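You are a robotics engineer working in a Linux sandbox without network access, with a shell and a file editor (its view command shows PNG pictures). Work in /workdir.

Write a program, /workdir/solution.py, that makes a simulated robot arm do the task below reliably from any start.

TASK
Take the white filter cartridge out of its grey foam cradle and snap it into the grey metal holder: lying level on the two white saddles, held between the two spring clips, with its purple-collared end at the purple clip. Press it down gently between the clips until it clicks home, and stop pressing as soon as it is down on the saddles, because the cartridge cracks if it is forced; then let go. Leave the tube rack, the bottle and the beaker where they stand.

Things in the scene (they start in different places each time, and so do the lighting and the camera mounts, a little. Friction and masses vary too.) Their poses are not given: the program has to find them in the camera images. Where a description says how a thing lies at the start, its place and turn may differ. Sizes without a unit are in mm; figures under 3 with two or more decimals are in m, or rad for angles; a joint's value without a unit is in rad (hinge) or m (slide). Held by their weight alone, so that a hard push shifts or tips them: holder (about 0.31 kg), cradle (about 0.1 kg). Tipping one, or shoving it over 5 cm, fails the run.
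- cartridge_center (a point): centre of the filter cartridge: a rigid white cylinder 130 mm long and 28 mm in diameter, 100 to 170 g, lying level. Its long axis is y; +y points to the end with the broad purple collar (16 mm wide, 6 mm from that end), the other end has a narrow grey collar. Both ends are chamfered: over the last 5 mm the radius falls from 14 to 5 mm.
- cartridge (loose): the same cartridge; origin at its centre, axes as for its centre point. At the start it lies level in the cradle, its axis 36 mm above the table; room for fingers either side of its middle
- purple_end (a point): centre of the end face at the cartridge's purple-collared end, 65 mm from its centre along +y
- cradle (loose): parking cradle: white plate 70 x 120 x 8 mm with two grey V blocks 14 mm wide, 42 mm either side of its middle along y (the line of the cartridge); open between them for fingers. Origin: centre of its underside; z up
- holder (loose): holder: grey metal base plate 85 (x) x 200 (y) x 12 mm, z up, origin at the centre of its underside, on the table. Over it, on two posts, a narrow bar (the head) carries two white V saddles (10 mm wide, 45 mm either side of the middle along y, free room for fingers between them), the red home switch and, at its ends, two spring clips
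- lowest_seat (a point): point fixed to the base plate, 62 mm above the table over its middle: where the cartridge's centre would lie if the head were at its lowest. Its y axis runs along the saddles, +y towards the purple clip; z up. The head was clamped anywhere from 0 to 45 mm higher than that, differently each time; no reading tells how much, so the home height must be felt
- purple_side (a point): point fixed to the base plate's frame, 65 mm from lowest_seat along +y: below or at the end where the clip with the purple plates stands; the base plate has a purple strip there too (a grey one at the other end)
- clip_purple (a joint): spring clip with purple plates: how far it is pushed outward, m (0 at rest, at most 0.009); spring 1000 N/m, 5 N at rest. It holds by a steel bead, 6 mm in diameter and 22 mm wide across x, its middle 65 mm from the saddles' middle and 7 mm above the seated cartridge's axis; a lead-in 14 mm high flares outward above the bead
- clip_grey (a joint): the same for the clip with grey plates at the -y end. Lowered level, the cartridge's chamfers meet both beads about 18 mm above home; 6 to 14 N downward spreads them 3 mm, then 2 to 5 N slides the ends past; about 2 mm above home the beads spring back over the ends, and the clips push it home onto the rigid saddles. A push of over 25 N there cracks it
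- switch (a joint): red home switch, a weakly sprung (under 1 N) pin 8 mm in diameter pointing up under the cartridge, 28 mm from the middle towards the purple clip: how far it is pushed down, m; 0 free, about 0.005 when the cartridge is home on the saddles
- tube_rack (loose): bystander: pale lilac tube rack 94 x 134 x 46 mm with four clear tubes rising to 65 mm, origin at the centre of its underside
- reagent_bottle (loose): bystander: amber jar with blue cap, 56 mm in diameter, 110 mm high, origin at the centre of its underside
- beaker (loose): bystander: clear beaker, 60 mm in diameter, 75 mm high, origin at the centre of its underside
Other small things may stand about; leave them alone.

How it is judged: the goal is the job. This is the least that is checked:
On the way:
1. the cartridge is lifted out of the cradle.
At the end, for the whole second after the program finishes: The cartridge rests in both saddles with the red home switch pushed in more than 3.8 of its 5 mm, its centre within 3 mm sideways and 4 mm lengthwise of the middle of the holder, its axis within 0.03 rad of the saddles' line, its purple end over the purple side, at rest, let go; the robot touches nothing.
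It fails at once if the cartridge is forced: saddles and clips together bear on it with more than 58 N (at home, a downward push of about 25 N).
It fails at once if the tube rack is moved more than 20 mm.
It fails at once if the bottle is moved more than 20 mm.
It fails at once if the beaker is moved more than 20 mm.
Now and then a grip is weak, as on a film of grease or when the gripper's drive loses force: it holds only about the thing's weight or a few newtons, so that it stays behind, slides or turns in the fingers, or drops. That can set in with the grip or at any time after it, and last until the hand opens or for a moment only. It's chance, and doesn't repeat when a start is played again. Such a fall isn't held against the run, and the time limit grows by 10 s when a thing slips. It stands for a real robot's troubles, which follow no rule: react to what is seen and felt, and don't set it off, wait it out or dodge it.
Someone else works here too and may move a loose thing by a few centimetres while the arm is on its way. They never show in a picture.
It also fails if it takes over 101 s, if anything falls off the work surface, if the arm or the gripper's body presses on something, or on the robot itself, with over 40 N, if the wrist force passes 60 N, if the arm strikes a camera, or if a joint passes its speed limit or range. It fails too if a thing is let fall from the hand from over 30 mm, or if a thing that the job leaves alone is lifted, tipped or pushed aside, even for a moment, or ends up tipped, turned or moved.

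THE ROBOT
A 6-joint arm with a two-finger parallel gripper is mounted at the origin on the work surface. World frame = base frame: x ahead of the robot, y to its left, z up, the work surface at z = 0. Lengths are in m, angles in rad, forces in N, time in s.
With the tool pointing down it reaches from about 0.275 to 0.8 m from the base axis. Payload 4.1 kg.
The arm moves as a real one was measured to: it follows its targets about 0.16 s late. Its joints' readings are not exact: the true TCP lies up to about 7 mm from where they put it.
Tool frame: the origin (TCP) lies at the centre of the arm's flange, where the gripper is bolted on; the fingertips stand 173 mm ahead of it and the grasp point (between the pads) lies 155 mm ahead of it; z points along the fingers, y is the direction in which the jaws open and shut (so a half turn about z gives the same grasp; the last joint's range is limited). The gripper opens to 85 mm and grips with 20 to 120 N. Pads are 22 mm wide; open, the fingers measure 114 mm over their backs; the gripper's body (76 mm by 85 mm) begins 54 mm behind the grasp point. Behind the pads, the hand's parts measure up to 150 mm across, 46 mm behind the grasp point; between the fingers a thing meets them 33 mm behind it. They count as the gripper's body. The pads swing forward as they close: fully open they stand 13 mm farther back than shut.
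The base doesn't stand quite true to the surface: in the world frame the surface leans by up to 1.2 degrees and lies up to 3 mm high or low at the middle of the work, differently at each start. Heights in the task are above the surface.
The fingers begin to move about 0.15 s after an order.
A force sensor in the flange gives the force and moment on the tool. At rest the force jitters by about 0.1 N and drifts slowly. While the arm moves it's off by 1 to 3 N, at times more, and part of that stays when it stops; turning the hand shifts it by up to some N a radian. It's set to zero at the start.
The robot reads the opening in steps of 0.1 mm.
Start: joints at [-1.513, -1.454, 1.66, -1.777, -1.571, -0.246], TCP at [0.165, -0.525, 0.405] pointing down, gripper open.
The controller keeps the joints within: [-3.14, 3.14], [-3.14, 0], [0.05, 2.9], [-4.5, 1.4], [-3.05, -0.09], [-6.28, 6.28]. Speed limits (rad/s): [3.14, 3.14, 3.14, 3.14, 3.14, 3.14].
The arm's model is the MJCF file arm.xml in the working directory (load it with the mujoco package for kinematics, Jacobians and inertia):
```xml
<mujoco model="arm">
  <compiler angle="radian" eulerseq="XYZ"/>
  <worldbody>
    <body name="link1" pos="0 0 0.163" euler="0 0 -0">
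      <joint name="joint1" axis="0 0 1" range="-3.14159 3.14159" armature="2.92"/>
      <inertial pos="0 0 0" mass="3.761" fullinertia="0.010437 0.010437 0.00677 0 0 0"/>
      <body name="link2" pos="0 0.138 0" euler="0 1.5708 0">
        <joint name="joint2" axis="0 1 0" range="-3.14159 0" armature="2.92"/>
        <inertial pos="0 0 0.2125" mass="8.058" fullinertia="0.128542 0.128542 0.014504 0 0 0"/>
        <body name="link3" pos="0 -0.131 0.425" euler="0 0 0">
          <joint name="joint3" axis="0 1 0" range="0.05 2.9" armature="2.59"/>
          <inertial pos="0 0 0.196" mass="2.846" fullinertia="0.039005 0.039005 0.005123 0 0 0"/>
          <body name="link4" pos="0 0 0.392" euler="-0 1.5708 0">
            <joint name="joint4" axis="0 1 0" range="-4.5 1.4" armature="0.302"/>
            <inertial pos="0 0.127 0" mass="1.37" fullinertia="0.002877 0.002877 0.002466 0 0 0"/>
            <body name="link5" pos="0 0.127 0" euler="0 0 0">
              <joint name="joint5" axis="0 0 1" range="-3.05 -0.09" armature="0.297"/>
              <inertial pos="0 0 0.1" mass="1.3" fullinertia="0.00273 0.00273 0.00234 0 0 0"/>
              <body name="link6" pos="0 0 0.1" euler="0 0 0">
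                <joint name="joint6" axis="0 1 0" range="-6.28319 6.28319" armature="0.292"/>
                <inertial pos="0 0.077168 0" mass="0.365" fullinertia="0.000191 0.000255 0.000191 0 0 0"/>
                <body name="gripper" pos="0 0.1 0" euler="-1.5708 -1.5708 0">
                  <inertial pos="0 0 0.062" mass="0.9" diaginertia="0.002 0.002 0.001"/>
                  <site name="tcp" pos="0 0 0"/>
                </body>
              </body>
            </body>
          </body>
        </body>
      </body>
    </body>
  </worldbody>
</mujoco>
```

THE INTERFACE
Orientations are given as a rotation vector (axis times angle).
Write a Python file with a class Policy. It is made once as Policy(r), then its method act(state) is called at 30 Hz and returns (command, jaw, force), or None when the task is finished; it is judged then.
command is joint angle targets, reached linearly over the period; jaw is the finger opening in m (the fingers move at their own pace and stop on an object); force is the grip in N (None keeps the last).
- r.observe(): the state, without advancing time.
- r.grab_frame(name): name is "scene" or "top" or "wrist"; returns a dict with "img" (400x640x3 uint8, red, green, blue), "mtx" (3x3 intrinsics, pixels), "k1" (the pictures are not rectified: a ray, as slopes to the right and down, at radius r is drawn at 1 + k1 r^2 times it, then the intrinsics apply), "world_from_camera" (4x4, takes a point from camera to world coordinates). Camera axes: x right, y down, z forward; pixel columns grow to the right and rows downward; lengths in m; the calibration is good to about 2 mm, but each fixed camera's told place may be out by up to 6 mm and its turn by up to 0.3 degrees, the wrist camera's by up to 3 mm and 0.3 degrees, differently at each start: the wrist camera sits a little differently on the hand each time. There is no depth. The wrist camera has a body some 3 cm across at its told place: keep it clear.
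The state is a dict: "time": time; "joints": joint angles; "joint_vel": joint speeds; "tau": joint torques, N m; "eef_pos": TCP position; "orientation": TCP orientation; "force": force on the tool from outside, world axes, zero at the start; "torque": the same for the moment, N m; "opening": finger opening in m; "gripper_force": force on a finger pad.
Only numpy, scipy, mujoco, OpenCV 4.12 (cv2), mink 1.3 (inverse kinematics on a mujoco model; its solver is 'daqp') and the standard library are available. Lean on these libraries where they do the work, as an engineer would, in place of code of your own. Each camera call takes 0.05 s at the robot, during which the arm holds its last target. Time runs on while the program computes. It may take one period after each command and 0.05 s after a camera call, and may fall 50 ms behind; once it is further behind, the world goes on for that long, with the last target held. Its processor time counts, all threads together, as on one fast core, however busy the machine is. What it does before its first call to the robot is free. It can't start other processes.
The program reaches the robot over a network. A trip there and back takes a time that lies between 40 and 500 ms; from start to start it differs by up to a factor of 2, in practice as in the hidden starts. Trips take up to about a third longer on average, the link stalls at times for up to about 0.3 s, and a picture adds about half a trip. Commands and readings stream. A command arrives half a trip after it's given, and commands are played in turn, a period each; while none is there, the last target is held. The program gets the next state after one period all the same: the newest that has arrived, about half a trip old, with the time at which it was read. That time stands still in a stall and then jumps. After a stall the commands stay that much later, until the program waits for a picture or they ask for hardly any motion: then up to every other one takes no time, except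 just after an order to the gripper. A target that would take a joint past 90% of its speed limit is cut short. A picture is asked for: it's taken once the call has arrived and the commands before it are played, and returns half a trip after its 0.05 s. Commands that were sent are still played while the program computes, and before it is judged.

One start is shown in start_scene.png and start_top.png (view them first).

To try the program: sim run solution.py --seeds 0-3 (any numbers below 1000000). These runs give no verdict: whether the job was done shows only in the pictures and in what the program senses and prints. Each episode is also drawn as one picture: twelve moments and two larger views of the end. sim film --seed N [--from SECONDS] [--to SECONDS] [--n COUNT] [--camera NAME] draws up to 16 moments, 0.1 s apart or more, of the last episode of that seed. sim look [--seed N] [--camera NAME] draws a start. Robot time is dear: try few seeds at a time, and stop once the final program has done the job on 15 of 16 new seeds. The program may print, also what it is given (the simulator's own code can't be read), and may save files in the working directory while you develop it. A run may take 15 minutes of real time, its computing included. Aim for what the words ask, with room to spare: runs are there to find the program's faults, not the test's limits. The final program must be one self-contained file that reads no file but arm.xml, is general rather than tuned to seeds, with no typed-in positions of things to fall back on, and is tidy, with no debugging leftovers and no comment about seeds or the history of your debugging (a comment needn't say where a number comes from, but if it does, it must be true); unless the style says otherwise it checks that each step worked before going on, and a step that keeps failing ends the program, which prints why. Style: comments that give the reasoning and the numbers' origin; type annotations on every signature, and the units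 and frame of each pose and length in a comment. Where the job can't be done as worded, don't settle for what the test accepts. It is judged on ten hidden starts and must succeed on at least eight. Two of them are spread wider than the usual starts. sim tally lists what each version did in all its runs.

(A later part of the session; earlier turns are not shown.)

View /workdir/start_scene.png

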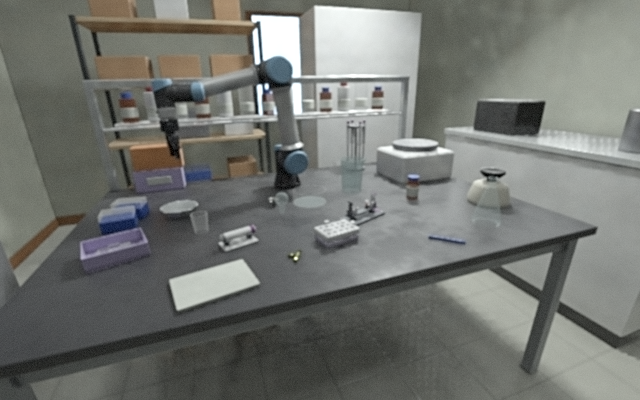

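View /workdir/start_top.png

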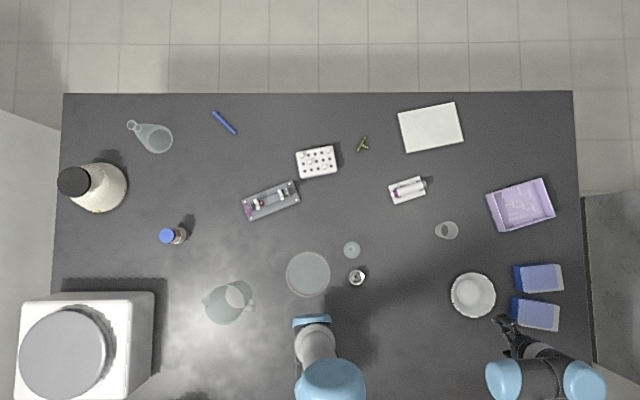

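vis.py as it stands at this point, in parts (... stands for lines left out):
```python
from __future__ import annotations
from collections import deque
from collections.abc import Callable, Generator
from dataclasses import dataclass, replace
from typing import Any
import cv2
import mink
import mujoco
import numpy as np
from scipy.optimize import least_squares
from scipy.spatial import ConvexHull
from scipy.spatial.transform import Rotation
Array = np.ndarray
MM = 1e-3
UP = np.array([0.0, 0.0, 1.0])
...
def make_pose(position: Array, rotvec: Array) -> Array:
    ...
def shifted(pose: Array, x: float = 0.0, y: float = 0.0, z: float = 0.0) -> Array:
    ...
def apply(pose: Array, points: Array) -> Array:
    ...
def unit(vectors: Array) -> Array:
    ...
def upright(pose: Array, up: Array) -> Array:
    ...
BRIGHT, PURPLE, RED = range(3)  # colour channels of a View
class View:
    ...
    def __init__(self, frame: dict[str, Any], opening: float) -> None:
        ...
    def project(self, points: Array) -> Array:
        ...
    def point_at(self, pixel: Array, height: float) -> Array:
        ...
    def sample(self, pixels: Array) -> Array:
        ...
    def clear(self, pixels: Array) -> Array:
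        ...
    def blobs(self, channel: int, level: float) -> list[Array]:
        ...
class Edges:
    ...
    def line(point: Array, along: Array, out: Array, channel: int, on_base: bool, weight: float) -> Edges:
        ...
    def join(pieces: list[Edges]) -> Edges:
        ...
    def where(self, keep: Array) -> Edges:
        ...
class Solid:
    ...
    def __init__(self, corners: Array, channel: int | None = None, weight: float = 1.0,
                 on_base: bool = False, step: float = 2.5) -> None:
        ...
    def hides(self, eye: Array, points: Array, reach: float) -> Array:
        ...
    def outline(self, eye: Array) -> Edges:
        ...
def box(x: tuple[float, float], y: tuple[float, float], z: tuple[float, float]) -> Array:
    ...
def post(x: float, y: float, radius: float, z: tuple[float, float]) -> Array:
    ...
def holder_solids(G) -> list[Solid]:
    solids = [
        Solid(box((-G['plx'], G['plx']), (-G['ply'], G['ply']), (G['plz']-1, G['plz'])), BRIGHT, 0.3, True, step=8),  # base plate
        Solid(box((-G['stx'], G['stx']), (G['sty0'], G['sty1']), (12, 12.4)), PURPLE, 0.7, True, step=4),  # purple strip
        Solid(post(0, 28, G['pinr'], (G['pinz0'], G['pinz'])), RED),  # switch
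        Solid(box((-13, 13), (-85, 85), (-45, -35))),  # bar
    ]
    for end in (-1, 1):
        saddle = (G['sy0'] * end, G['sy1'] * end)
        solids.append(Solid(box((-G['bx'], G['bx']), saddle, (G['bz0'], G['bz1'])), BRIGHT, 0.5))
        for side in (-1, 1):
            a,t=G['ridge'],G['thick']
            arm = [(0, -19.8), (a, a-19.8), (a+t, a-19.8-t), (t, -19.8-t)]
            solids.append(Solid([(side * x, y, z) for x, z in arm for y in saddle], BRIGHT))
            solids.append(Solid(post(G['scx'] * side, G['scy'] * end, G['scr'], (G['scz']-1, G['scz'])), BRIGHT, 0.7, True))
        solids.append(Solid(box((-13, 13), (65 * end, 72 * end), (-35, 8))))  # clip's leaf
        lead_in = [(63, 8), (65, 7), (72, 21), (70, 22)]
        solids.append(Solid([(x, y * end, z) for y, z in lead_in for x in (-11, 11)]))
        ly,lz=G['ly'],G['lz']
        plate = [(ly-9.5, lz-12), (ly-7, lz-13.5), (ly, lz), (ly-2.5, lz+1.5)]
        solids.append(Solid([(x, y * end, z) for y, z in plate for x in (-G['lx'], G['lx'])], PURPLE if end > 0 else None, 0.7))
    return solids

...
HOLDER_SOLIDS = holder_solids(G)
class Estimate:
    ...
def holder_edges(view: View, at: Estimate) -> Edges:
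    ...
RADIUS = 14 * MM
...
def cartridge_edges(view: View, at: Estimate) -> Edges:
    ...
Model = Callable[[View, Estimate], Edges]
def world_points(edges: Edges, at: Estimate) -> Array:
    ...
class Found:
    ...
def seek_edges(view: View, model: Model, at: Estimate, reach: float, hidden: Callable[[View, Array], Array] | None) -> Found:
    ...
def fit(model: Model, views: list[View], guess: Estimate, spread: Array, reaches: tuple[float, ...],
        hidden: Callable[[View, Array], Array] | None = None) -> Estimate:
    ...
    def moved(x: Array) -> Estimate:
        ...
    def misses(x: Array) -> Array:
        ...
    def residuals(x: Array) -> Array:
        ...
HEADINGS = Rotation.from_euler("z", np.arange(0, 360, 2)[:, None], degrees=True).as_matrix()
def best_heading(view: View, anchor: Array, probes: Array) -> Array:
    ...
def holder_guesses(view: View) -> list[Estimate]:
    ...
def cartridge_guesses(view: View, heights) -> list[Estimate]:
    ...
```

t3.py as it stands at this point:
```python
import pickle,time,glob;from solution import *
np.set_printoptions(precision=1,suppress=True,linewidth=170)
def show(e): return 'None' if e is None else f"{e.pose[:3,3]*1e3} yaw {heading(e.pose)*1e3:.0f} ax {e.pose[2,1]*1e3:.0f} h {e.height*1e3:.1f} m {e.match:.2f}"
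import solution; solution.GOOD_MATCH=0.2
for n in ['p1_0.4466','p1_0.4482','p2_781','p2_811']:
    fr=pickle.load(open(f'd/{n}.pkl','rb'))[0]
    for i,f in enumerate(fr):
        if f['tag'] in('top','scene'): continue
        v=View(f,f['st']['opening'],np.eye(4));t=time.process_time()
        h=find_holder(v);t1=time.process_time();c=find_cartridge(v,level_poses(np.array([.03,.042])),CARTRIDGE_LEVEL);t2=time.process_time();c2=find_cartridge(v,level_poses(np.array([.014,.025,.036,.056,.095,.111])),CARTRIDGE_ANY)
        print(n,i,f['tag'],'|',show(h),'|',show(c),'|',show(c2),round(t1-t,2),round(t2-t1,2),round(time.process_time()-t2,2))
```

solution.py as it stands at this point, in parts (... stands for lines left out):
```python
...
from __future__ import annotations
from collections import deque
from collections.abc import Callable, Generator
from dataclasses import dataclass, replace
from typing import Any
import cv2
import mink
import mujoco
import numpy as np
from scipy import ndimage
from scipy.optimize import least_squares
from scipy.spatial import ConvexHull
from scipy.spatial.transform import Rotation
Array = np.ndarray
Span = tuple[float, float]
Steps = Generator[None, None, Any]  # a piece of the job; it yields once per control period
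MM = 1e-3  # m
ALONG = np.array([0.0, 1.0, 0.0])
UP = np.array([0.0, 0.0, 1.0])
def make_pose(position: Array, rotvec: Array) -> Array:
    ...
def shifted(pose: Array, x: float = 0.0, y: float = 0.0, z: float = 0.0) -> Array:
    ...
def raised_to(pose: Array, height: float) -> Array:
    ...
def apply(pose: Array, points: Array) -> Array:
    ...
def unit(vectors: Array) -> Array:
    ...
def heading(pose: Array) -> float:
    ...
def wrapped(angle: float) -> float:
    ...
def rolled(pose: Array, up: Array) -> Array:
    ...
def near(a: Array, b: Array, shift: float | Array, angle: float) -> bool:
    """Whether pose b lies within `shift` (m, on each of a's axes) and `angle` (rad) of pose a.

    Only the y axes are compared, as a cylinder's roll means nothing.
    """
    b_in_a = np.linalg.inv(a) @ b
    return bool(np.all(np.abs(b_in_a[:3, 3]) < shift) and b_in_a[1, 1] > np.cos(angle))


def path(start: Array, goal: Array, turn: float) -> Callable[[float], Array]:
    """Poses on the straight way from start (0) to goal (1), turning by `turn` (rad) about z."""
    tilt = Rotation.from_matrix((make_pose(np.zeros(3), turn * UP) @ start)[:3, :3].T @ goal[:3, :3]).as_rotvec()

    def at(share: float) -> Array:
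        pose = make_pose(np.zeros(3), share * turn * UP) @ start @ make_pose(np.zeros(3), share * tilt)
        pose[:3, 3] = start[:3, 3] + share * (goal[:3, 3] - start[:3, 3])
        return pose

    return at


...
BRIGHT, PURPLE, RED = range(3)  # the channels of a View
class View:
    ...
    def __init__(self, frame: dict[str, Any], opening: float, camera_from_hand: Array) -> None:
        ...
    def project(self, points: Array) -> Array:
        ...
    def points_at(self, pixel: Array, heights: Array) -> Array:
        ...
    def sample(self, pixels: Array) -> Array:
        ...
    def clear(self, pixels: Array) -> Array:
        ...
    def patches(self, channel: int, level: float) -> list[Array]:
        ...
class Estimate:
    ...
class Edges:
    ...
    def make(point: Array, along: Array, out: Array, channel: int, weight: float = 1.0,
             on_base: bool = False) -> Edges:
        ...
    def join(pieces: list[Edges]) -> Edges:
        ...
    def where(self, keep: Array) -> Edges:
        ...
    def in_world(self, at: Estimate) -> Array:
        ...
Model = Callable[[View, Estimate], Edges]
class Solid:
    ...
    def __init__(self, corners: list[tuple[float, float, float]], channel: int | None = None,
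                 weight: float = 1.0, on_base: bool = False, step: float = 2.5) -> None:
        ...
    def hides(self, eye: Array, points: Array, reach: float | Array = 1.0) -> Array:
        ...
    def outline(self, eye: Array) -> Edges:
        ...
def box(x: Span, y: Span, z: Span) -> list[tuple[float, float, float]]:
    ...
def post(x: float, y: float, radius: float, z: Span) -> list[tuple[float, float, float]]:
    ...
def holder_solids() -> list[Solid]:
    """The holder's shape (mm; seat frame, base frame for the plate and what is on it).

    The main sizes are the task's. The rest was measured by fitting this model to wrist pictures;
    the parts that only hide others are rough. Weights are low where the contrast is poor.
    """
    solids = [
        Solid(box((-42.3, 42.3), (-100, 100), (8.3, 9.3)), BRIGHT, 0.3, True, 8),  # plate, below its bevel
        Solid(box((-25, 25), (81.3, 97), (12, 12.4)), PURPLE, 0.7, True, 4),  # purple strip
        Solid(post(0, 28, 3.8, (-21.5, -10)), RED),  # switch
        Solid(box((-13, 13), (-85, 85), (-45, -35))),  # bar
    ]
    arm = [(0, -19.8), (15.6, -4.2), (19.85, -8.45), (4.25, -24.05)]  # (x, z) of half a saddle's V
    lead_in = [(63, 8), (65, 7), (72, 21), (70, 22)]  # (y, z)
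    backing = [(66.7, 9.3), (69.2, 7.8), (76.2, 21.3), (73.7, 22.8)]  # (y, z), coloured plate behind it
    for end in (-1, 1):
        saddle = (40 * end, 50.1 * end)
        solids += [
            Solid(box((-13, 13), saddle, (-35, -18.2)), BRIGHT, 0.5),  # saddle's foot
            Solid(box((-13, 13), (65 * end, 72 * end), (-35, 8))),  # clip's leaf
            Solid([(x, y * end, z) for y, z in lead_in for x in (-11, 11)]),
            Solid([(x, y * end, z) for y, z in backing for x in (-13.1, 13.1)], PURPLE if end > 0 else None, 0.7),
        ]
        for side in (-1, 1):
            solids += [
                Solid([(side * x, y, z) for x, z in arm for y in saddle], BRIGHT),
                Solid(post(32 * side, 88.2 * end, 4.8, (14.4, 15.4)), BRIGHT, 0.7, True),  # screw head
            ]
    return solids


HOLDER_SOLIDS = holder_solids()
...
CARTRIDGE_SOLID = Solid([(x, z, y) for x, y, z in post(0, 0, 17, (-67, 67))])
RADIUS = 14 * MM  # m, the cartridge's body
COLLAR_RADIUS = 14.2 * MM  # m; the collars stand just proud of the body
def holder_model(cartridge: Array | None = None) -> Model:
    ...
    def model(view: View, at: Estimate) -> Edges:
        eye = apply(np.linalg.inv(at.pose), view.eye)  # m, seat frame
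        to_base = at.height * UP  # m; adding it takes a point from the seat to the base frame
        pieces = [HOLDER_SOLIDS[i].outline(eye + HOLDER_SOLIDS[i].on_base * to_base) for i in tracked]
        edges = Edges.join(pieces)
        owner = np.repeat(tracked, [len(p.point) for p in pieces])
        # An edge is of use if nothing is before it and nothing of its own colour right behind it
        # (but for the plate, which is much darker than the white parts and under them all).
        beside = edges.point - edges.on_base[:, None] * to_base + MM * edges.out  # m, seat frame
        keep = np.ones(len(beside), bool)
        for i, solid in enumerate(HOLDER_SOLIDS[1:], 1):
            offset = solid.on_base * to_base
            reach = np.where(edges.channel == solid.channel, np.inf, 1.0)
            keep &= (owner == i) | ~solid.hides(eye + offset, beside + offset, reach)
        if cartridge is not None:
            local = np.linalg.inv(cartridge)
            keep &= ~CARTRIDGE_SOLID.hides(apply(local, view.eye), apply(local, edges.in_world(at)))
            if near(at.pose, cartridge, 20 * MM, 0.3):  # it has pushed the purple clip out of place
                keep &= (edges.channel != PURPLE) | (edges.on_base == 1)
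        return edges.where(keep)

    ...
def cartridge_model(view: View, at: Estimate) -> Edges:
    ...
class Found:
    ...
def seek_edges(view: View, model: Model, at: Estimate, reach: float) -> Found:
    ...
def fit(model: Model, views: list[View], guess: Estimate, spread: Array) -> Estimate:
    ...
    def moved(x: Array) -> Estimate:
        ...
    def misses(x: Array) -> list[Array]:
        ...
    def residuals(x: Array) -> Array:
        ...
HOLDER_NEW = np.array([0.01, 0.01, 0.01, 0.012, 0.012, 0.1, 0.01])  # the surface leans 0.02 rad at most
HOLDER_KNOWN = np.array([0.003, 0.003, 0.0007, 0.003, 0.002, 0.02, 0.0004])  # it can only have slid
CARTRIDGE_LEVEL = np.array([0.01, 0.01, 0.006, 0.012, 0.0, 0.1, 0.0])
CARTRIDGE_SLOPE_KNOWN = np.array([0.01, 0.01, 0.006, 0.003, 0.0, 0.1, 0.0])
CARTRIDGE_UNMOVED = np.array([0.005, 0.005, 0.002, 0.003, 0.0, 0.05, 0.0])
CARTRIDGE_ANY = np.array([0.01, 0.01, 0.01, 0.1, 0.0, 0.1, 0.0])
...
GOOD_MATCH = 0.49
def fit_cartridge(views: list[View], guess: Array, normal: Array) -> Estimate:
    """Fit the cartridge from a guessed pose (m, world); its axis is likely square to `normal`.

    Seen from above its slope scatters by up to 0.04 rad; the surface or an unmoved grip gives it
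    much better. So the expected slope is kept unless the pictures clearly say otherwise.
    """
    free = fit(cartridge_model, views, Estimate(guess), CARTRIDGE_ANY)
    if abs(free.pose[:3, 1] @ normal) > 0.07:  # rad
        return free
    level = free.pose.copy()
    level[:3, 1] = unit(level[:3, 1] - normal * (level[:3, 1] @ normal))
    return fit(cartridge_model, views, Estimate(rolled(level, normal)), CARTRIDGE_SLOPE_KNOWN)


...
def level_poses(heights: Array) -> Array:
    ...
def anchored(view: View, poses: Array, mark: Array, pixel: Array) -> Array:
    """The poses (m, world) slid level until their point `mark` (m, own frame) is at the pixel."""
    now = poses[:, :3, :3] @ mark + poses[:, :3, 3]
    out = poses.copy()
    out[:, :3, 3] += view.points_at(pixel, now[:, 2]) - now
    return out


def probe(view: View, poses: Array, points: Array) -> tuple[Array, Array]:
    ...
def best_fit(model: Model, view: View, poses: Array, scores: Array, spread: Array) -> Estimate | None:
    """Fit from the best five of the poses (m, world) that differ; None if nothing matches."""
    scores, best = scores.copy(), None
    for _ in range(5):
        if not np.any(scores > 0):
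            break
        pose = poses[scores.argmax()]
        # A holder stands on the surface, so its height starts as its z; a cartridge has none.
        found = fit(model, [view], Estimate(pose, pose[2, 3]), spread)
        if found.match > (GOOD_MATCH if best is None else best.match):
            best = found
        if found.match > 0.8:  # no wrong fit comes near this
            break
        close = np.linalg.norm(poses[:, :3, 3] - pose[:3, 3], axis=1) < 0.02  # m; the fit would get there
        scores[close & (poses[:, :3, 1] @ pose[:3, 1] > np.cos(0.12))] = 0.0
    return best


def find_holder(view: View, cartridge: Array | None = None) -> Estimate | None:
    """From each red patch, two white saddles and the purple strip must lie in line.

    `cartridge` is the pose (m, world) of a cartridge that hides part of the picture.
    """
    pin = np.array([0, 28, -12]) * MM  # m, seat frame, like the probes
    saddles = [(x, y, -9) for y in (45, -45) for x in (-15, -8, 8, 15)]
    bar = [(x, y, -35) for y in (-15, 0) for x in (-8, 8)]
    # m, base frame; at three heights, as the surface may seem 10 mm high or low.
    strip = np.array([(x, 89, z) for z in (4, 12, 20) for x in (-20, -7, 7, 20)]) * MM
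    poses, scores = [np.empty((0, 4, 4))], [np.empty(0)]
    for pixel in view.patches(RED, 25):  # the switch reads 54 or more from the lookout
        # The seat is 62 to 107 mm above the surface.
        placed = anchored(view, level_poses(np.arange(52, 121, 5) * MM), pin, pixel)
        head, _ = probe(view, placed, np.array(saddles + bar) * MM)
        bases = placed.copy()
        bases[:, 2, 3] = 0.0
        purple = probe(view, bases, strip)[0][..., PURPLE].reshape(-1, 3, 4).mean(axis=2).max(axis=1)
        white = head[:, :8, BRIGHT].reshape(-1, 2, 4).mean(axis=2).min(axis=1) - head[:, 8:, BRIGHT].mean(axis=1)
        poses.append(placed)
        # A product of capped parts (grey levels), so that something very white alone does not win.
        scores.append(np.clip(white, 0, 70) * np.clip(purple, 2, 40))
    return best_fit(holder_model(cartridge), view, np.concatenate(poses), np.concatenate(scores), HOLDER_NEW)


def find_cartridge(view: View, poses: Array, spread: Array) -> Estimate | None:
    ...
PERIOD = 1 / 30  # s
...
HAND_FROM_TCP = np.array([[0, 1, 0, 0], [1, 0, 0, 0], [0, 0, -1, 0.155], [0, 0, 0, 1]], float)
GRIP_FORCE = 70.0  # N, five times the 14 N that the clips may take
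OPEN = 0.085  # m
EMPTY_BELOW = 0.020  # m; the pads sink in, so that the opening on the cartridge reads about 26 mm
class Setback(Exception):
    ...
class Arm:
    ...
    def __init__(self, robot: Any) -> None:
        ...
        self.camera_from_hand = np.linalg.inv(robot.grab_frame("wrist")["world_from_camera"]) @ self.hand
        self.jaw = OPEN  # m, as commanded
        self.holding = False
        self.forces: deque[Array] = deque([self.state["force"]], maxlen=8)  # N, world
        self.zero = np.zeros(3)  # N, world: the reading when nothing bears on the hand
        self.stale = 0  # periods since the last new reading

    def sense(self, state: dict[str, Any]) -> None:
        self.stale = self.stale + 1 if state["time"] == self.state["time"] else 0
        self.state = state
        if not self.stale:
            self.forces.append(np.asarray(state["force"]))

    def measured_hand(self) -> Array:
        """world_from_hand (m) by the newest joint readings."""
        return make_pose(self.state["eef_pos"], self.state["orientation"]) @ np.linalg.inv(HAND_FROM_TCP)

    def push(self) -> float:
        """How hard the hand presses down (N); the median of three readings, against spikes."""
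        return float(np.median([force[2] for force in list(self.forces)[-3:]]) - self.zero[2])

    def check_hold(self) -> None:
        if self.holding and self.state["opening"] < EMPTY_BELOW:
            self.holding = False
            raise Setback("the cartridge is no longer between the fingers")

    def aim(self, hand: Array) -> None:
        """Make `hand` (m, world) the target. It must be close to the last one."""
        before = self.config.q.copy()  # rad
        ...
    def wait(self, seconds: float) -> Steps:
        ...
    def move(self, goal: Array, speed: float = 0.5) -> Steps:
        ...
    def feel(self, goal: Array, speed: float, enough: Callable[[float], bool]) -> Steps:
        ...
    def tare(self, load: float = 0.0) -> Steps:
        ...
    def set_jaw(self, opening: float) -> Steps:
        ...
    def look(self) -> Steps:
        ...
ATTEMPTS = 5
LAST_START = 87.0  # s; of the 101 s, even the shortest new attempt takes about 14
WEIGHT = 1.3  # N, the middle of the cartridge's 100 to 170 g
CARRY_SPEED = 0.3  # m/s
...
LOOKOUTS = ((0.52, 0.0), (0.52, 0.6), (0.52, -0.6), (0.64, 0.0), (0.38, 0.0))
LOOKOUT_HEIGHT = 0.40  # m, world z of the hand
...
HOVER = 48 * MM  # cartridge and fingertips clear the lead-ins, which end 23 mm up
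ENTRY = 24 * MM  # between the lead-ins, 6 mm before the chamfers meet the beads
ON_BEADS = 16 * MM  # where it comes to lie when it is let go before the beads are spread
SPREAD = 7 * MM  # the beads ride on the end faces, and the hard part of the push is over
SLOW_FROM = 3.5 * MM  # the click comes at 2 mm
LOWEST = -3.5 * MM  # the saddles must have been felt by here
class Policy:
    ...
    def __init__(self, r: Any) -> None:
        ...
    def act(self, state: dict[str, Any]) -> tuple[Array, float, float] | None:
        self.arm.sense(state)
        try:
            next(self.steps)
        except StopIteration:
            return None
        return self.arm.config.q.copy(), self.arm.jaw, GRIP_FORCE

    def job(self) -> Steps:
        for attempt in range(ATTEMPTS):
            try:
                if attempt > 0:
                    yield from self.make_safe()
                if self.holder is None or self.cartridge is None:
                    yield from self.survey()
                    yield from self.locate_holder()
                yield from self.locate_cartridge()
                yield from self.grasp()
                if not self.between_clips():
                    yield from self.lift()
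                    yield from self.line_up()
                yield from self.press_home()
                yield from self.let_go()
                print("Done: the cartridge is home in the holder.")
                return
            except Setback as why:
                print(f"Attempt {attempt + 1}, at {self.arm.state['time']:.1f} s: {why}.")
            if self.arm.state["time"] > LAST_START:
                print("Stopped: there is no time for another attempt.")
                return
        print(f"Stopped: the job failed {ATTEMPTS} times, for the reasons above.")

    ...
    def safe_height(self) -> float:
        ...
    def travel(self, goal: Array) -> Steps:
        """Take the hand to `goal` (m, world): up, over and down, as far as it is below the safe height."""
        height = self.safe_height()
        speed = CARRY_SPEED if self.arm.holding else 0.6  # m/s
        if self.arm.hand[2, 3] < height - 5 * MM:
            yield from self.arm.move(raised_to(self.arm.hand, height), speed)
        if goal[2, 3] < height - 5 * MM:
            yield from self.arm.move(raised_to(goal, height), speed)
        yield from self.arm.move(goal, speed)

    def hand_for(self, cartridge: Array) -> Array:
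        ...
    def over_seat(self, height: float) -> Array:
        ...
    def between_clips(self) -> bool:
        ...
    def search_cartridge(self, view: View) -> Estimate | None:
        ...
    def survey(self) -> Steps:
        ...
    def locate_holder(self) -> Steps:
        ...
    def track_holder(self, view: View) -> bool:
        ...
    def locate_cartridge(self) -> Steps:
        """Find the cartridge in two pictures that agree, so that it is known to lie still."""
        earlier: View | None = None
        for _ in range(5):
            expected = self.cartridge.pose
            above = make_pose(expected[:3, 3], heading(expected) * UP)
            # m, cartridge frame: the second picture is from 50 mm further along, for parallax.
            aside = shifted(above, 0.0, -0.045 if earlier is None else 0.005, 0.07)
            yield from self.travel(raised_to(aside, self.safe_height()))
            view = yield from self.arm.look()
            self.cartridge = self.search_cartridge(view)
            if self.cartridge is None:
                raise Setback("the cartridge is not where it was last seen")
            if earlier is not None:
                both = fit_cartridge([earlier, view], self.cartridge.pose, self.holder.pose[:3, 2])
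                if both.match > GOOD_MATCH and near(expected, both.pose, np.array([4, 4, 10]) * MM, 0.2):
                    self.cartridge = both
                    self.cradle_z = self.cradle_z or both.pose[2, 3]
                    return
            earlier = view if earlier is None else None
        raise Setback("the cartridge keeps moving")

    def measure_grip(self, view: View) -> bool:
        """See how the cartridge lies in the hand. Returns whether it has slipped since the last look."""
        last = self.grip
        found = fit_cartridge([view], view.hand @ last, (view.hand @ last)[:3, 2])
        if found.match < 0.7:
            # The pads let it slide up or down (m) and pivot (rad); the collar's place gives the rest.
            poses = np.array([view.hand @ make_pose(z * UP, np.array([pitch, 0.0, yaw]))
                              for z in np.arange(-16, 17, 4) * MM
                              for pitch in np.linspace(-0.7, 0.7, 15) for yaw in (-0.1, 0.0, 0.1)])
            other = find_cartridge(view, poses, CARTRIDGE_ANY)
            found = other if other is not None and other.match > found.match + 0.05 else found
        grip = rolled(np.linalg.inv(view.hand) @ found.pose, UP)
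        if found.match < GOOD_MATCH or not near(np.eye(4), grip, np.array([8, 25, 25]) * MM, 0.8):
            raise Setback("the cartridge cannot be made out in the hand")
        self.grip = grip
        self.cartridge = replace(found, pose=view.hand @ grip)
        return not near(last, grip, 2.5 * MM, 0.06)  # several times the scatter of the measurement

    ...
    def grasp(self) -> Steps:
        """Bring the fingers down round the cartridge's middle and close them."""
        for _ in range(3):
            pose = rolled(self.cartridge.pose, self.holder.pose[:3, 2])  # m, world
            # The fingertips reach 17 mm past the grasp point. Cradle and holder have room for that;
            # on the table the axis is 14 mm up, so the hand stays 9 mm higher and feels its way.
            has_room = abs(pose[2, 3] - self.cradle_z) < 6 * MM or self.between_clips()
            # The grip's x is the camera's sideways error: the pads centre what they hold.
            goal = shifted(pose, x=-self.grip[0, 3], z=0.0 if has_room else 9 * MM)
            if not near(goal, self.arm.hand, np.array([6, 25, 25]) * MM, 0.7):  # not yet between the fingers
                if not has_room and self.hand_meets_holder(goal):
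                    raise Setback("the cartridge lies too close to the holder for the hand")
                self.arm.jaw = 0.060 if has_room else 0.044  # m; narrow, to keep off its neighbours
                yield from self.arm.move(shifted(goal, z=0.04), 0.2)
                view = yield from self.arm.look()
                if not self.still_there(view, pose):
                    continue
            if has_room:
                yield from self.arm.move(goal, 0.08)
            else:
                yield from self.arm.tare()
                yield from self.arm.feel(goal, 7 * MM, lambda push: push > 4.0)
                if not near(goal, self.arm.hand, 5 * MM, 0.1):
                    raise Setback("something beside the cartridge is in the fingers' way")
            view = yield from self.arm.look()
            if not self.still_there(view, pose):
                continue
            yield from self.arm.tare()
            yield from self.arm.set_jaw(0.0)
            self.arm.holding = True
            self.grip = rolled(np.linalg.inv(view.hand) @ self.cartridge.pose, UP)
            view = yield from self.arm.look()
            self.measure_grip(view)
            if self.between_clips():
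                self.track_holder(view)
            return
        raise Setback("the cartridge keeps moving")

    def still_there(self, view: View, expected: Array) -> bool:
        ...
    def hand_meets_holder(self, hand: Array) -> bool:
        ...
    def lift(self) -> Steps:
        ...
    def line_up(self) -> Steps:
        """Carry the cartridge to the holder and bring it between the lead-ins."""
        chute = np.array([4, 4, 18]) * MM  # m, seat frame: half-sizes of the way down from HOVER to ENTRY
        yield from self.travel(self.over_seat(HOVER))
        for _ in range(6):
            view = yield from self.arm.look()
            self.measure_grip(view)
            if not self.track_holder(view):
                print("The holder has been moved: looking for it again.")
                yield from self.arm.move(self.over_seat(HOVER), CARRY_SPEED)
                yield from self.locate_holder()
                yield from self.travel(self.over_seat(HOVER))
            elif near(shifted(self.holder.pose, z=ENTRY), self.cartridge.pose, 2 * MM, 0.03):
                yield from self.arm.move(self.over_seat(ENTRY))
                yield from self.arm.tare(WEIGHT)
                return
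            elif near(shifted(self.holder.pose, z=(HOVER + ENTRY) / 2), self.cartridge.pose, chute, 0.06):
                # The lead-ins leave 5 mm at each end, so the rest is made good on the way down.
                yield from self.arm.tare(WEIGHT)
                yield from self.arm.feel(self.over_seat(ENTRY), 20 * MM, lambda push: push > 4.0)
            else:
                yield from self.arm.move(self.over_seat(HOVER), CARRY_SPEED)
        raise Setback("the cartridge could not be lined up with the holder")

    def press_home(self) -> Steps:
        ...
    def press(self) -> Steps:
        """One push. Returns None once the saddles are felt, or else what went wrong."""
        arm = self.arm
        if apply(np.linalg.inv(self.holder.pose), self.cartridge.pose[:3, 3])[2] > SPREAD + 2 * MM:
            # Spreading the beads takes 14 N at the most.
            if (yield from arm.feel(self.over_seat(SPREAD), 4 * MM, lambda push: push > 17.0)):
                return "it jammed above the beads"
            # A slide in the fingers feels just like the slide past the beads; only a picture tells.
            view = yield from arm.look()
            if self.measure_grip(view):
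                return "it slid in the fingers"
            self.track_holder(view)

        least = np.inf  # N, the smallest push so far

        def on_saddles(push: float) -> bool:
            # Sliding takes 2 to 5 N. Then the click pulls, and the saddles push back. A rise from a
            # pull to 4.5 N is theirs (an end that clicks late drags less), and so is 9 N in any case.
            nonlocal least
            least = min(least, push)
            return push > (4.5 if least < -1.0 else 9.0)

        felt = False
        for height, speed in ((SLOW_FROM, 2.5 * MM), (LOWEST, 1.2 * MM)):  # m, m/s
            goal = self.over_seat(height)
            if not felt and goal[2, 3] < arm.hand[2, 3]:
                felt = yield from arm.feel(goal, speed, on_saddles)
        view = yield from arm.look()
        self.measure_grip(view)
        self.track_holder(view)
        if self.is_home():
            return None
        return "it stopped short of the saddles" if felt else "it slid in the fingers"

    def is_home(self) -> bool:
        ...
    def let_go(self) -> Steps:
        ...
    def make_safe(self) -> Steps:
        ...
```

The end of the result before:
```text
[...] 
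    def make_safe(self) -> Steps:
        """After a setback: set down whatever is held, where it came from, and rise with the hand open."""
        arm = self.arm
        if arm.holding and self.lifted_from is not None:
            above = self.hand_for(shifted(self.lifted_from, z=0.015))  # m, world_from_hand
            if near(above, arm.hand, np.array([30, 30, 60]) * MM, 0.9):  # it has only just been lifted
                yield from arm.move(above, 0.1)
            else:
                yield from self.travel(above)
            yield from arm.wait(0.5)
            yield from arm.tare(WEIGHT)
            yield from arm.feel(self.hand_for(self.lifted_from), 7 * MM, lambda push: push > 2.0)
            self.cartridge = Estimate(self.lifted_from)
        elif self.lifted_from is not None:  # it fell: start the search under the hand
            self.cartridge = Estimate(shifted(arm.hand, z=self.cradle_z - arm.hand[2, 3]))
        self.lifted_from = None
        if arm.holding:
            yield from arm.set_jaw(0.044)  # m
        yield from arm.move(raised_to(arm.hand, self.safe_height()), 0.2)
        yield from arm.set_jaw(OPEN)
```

```bash
cd /workdir; python - <<'E'
import pickle,glob;from solution import *
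o=[];op=[]
for fn in sorted(glob.glob('d/r*.pkl')):
    fr,log,notes=pickle.load(open(fn,'rb'));v=View(fr[1],.085,np.eye(4));h=find_holder(v);u=v.project(apply(h.pose,np.array([0,.028,-.012]))).astype(int)
    o.append(round(float(cv2.GaussianBlur(v.channels[...,2],(3,3),0)[u[1]-4:u[1]+5,u[0]-4:u[0]+5].max())));op.append(round(1e3*[f for f in fr if f['tag'].startswith('line')][0]['st']['opening'],1))
    if '50232' in fn: print('\n'.join(notes[3:12]))
print(o,op)
s=open('solution.py').read()
def rep(a,b):
    global s
    assert s.count(a)==1,(s.count(a),a); s=s.replace(a,b)
rep("# plate, below its bevel","# base plate")
rep("# the switch reads 54 or more from the lookout","# the switch reads about 50 or more from a lookout")
rep("reach 17 mm past the grasp point. Cradle and holder have room for that;","reach up to 18 mm past the grasp point. Cradle and holder have room for that;")
rep('''"""One push. Returns None once the saddles are felt, or else what went wrong."""''','''"""One push, until the saddles are felt. Returns None if it is then seen home, else what went wrong."""''')
rep('''        for _ in range(5):
            expected = self.cartridge.pose
            above = make_pose(expected[:3, 3], heading(expected) * UP)
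''','''        for _ in range(6):
            expected = self.cartridge.pose  # m, world
            above = make_pose(expected[:3, 3], heading(expected) * UP)  # m, world; the same, but level
''')
rep("        last = self.grip\n","        last = self.grip  # m, hand_from_cartridge\n")
rep("        grip = rolled(np.linalg.inv(view.hand) @ found.pose, UP)\n","        grip = rolled(np.linalg.inv(view.hand) @ found.pose, UP)  # m, hand_from_cartridge\n")
rep("            goal = self.over_seat(height)\n","            goal = self.over_seat(height)  # m, world_from_hand\n")
rep("            # The grip's x is the camera's sideways error: the pads centre what they hold.\n","            # m, world_from_hand. The grip's x is the camera's sideways error, as the pads centre what they hold.\n")
rep("        height = self.safe_height()\n","        height = self.safe_height()  # m, world z\n")
rep("        pose = poses[scores.argmax()]\n","        pose = poses[scores.argmax()]  # m, world\n")
rep("    level = free.pose.copy()\n","    level = free.pose.copy()  # m, world\n")
rep("        bases = placed.copy()\n","        bases = placed.copy()  # m, world_from_base\n")
rep("            local = np.linalg.inv(cartridge)\n","            local = np.linalg.inv(cartridge)  # m, cartridge_from_world\n")
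rep("    now = poses[:, :3, :3] @ mark + poses[:, :3, 3]\n","    now = poses[:, :3, :3] @ mark + poses[:, :3, 3]  # m, world\n")
rep("    def job(self) -> Steps:\n",'    def job(self) -> Steps:\n        """Each step checks its own result and raises a Setback if it did not work."""\n')
rep("    def sense(self, state: dict[str, Any]) -> None:\n",'    def sense(self, state: dict[str, Any]) -> None:\n        """Take in a state. In a stall the same one comes again."""\n')
rep("    def check_hold(self) -> None:\n",'    def check_hold(self) -> None:\n        """Fingers that have shut have lost the cartridge."""\n')
rep('''    """Poses on the straight way from start (0) to goal (1), turning by `turn` (rad) about z."""''','''    """Poses (m, world) on the straight way from start (0) to goal (1), turning `turn` (rad) about z."""''')
rep('''lie within''' if False else '''"""Whether pose b lies within `shift` (m, on each of a's axes) and `angle` (rad) of pose a.''','''"""Whether pose b lies within `shift` (m, on each of a's axes) and `angle` (rad) of pose a.''')
open('solution.py','w').write(s)
E
awk 'length>120{print FNR": "length}' solution.py; python -c "import solution"; sim run solution.py --seeds 100-107
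```

```text
13.8 lift/look/wait grip [-0.7, -4.8, -6.1, -232.6, -0.5, 4.6] 0.74 SLIP
17.9 line_up/look/wait grip [-1.1, -4.6, -5.0, -232.8, 0.4, -3.7] 0.85 
17.9 line_up/look/wait holder True [0.5, -0.5, 0.1, 0.1, -0.0, -2.3] 0.89 cart [-0.9, 0.4, 49.0, -0.4, 2.3, -5.7] 0.85
20.1 line_up/look/wait grip [-1.0, -4.5, -4.9, -233.1, 0.5, -4.6] 0.86 
20.1 line_up/look/wait holder True [0.1, -0.3, 0.0, -0.0, -0.0, 1.0] 0.84 cart [-0.2, 0.3, 24.2, -0.3, 0.7, -1.9] 0.86
23.7 press_home/look/wait holder True [-0.2, -0.2, -0.0, 0.0, -0.2, -1.3] 0.86 cart [0.4, -0.1, 15.0, -0.1, 0.2, 16.3] 0.73
24.9 press_home/grasp/grasp/look/wait still True [-0.2, 0.4, 0.9, 0.1, 0.0, 1.8] 0.74
26.3 press_home/grasp/grasp/look/wait grip [-0.8, 0.4, 0.8, -2.4, 0.0, -0.9] 0.81 
26.3 press_home/grasp/grasp/look/wait holder True [-0.3, 0.5, 0.1, 0.2, 0.0, -1.0] 0.84 cart [0.9, -0.2, 15.8, -2.7, -0.2, 16.4] 0.81
[67, 72, 70, 64, 72, 61, 68, 66, 82, 65, 75, 54, 67, 67, 61] [26.0, 25.9, 26.0, 26.0, 25.9, 25.9, 25.9, 26.0, 25.9, 25.4, 25.9, 25.9, 25.8, 26.0, 26.0]
seed 100: ran (36.0 s, 0.38 s of it while the program computed)
  peaks (forces smoothed over 0.04 s; joint_speed as a share of its limit): {'wrist_N': 7.72, 'joint_speed': 0.59}
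  printed:
    Done: the cartridge is home in the holder.
seed 101: ran (39.09 s, 0.33 s of it while the program computed)
  peaks (forces smoothed over 0.04 s; joint_speed as a share of its limit): {'wrist_N': 8.18, 'joint_speed': 0.61}
  printed:
    Done: the cartridge is home in the holder.
seed 102: ran (36.34 s, 0.56 s of it while the program computed)
  peaks (forces smoothed over 0.04 s; joint_speed as a share of its limit): {'wrist_N': 8.2, 'joint_speed': 0.6}; upsets: ['holder was moved 26 mm at 4.1 s']
  printed:
    Done: the cartridge is home in the holder.
seed 103: ran (38.08 s, 0.33 s of it while the program computed)
  peaks (forces smoothed over 0.04 s; joint_speed as a share of its limit): {'wrist_N': 7.88, 'joint_speed': 0.59}; upsets: ['holder was moved 18 mm at 4.8 s']
  printed:
    Done: the cartridge is home in the holder.
seed 104: ran (37.29 s, 0.9 s of it while the program computed)
  peaks (forces smoothed over 0.04 s; joint_speed as a share of its limit): {'wrist_N': 8.54, 'joint_speed': 0.6}
  printed:
    Done: the cartridge is home in the holder.
seed 105: ran (38.0 s, 0.67 s of it while the program computed)
  peaks (forces smoothed over 0.04 s; joint_speed as a share of its limit): {'wrist_N': 7.44, 'joint_speed': 0.61}; upsets: ['holder was moved 29 mm at 4.6 s']
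  printed:
    Done: the cartridge is home in the holder.
seed 106: ran (38.7 s, 0.38 s of it while the program computed)
  peaks (forces smoothed over 0.04 s; joint_speed as a share of its limit): {'wrist_N': 7.68, 'joint_speed': 0.62}
  printed:
    Done: the cartridge is home in the holder.
seed 107: ran (52.01 s, 0.87 s of it while the program computed)
  peaks (forces smoothed over 0.04 s; joint_speed as a share of its limit): {'wrist_N': 7.31, 'joint_speed': 0.61}
  printed:
    Attempt 1, at 14.0 s: the cartridge is no longer between the fingers.
    Taking a fresh grip on the cartridge: it slid in the fingers.
    Done: the cartridge is home in the holder.
seed 100 drawn, picture: /workdir/pics/film_29_100.png
seed 101 drawn, picture: /workdir/pics/film_29_101.png
seed 102 drawn, picture: /workdir/pics/film_29_102.png
seed 103 drawn, picture: /workdir/pics/film_29_103.png
seed 104 drawn, picture: /workdir/pics/film_29_104.png
seed 105 drawn, picture: /workdir/pics/film_29_105.png
seed 106 drawn, picture: /workdir/pics/film_29_106.png
seed 107 drawn, picture: /workdir/pics/film_29_107.png
8 run
```

```bash
cd /workdir; sim run solution.py --seeds 108-115 | grep -v drawn; python - <<'E'
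import cv2,glob,numpy as np
ims=[]
for s in range(100,116):
    f=sorted(glob.glob(f'pics/film_*_{s}.png'))[-1];i=cv2.imread(f)[675:,:600]
    c=cv2.resize(i[20:330,270:470],None,fx=1.2,fy=1.2,interpolation=cv2.INTER_CUBIC);ims.append(cv2.putText(c,str(s),(4,16),0,.6,(0,255,255),2))
cv2.imwrite('m.png',np.vstack([np.hstack(ims[:8]),np.hstack(ims[8:])]))
E
sim tally
```

View /workdir/m.png

```text
seed 108: ran (38.68 s, 0.65 s of it while the program computed)
  peaks (forces smoothed over 0.04 s; joint_speed as a share of its limit): {'wrist_N': 10.15, 'joint_speed': 0.59}; upsets: ['holder was moved 27 mm at 4.4 s']
  printed:
    Done: the cartridge is home in the holder.
seed 109: ran (54.0 s, 1.08 s of it while the program computed)
  peaks (forces smoothed over 0.04 s; joint_speed as a share of its limit): {'wrist_N': 8.75, 'joint_speed': 0.6}
  printed:
    Attempt 1, at 15.7 s: the cartridge slipped in the fingers as it was lifted.
    Done: the cartridge is home in the holder.
seed 110: ran (37.72 s, 0.36 s of it while the program computed)
  peaks (forces smoothed over 0.04 s; joint_speed as a share of its limit): {'wrist_N': 8.66, 'joint_speed': 0.61}
  printed:
    Done: the cartridge is home in the holder.
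seed 111: ran (38.33 s, 0.53 s of it while the program computed)
  peaks (forces smoothed over 0.04 s; joint_speed as a share of its limit): {'wrist_N': 9.1, 'joint_speed': 0.6}
  printed:
    Done: the cartridge is home in the holder.
seed 112: ran (37.34 s, 0.31 s of it while the program computed)
  peaks (forces smoothed over 0.04 s; joint_speed as a share of its limit): {'wrist_N': 8.11, 'joint_speed': 0.6}
  printed:
    Done: the cartridge is home in the holder.
seed 113: ran (48.3 s, 0.72 s of it while the program computed)
  peaks (forces smoothed over 0.04 s; joint_speed as a share of its limit): {'wrist_N': 13.92, 'joint_speed': 0.57}
  printed:
    Attempt 1, at 14.8 s: the cartridge is no longer between the fingers.
    Done: the cartridge is home in the holder.
seed 114: ran (38.79 s, 0.16 s of it while the program computed)
  peaks (forces smoothed over 0.04 s; joint_speed as a share of its limit): {'wrist_N': 8.02, 'joint_speed': 0.6}
  printed:
    Done: the cartridge is home in the holder.
seed 115: ran (38.81 s, 0.46 s of it while the program computed)
  peaks (forces smoothed over 0.04 s; joint_speed as a share of its limit): {'wrist_N': 8.62, 'joint_speed': 0.6}
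  printed:
    Done: the cartridge is home in the holder.
8 run
version 1, probe0.py: 2 runs, on seeds 0-1; peak wrist force 0 N, highest fall 0 mm, largest shift of a thing to be left alone 0 mm
version 2, probe1.py: 2 runs, on seeds 0-1; peak wrist force 2 N, highest fall 0 mm, largest shift of a thing to be left alone 0 mm
version 3, probe2.py: 2 runs, on seeds 0-1; peak wrist force 7 N, highest fall 10 mm, largest shift of a thing to be left alone 20 mm
version 4, dev.py: 3 runs, on seeds 0-2; peak wrist force 14 N, highest fall 0 mm, largest shift of a thing to be left alone 2 mm
version 5, dev.py: 6 runs, on seeds 10-15; peak wrist force 9 N, highest fall 0 mm, largest shift of a thing to be left alone 3 mm
version 6, inj_carry.py: 1 runs, on seeds 20; peak wrist force 8 N, highest fall 107 mm, largest shift of a thing to be left alone 1 mm
version 7, inj_press.py: 1 runs, on seeds 21; peak wrist force 8 N, highest fall 4 mm, largest shift of a thing to be left alone 2 mm
version 8, inj_moved.py: 1 runs, on seeds 22; peak wrist force 8 N, highest fall 0 mm, largest shift of a thing to be left alone 2 mm
version 9, inj_hover.py: 1 runs, on seeds 23; peak wrist force 7 N, highest fall 16 mm, largest shift of a thing to be left alone 2 mm
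version 10, inj_lift.py: 1 runs, on seeds 24; peak wrist force 8 N, highest fall 0 mm, largest shift of a thing to be left alone 1 mm
version 11, inj_turn.py: 1 runs, on seeds 25; peak wrist force 7 N, highest fall 1 mm, largest shift of a thing to be left alone 1 mm
version 12, solution.py as it stands: 16 runs, on seeds 100-115; peak wrist force 14 N, highest fall 0 mm, largest shift of a thing to be left alone 5 mm
```

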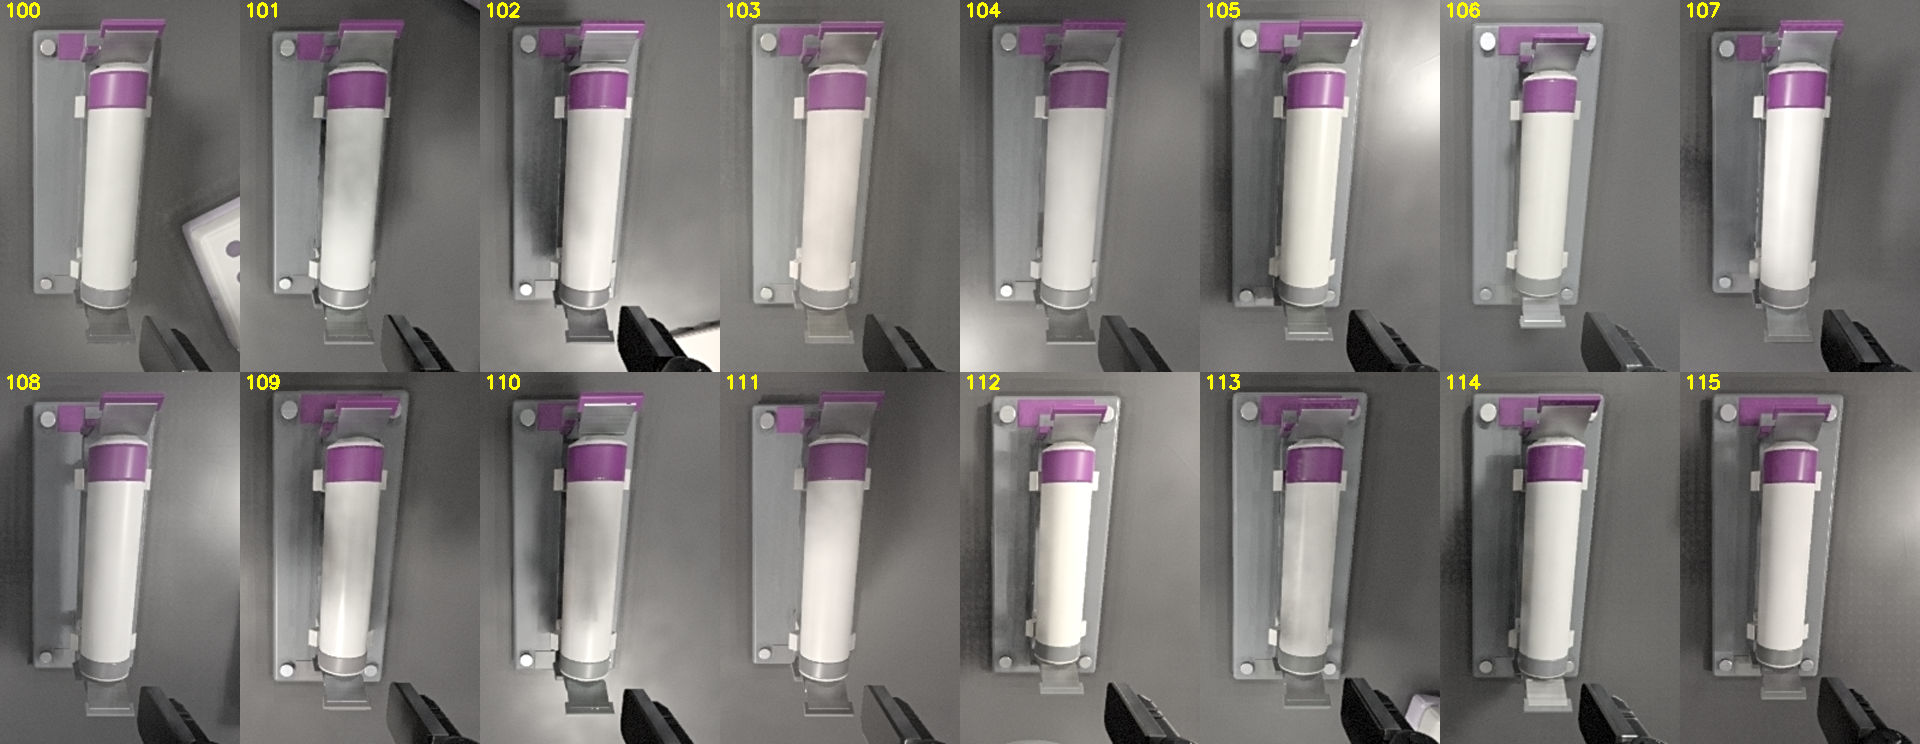

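```bash
cd /workdir; sim film --seed 113 --from 11.5 --to 25 --n 16 --camera wrist; sim film --seed 109 --from 12.5 --to 27 --n 16 --camera wrist; for s in 107 109 113; do sim film --seed $s --from 0 --to 60 --n 2 --camera top; done; ls -t pics | head -5
```

```text
picture: /workdir/pics/part_1_113.png
picture: /workdir/pics/part_2_109.png
picture: /workdir/pics/part_3_107.png
picture: /workdir/pics/part_4_109.png
picture: /workdir/pics/part_5_113.png
part_5_113.png
part_4_109.png
part_3_107.png
part_2_109.png
part_1_113.png
```

View /workdir/pics/part_1_113.png

View /workdir/pics/part_2_109.png

View /workdir/pics/part_5_113.png

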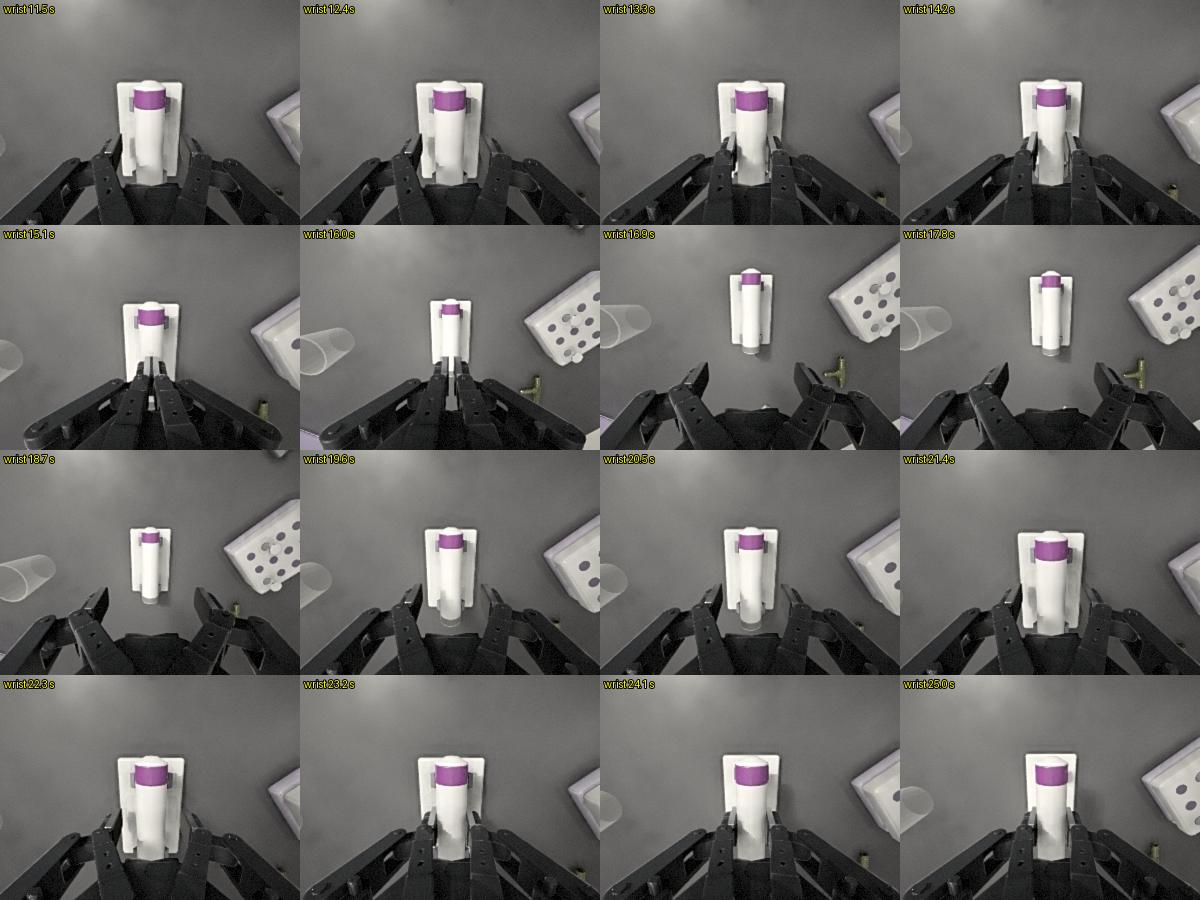

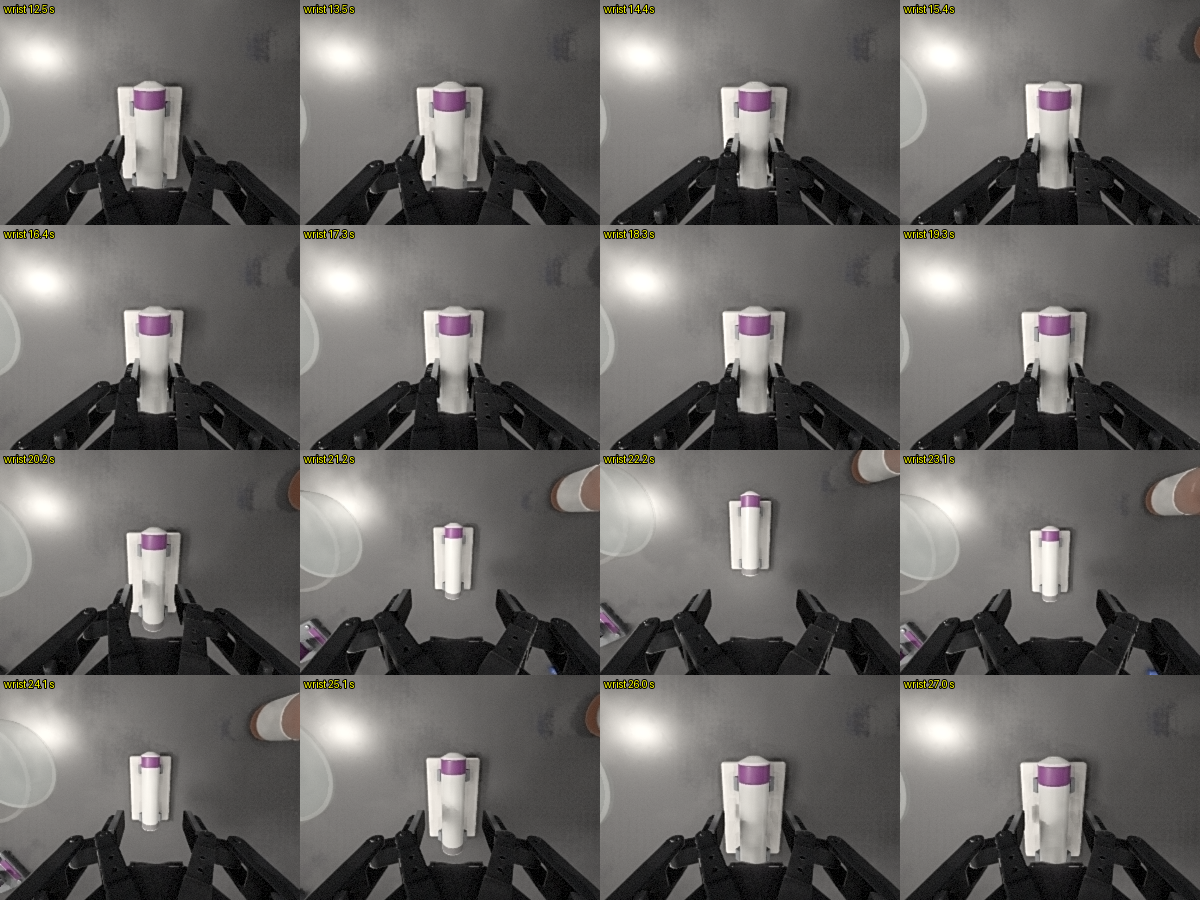

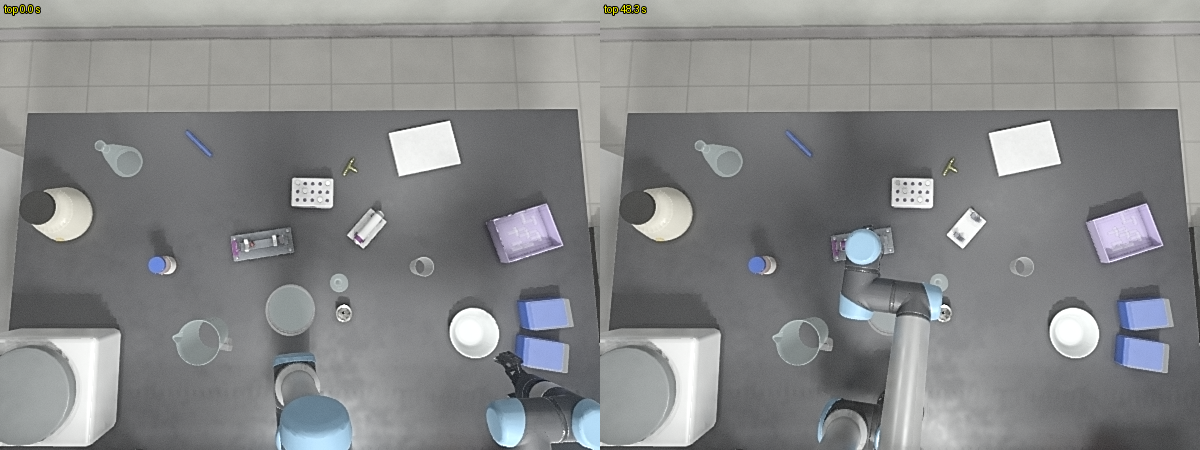

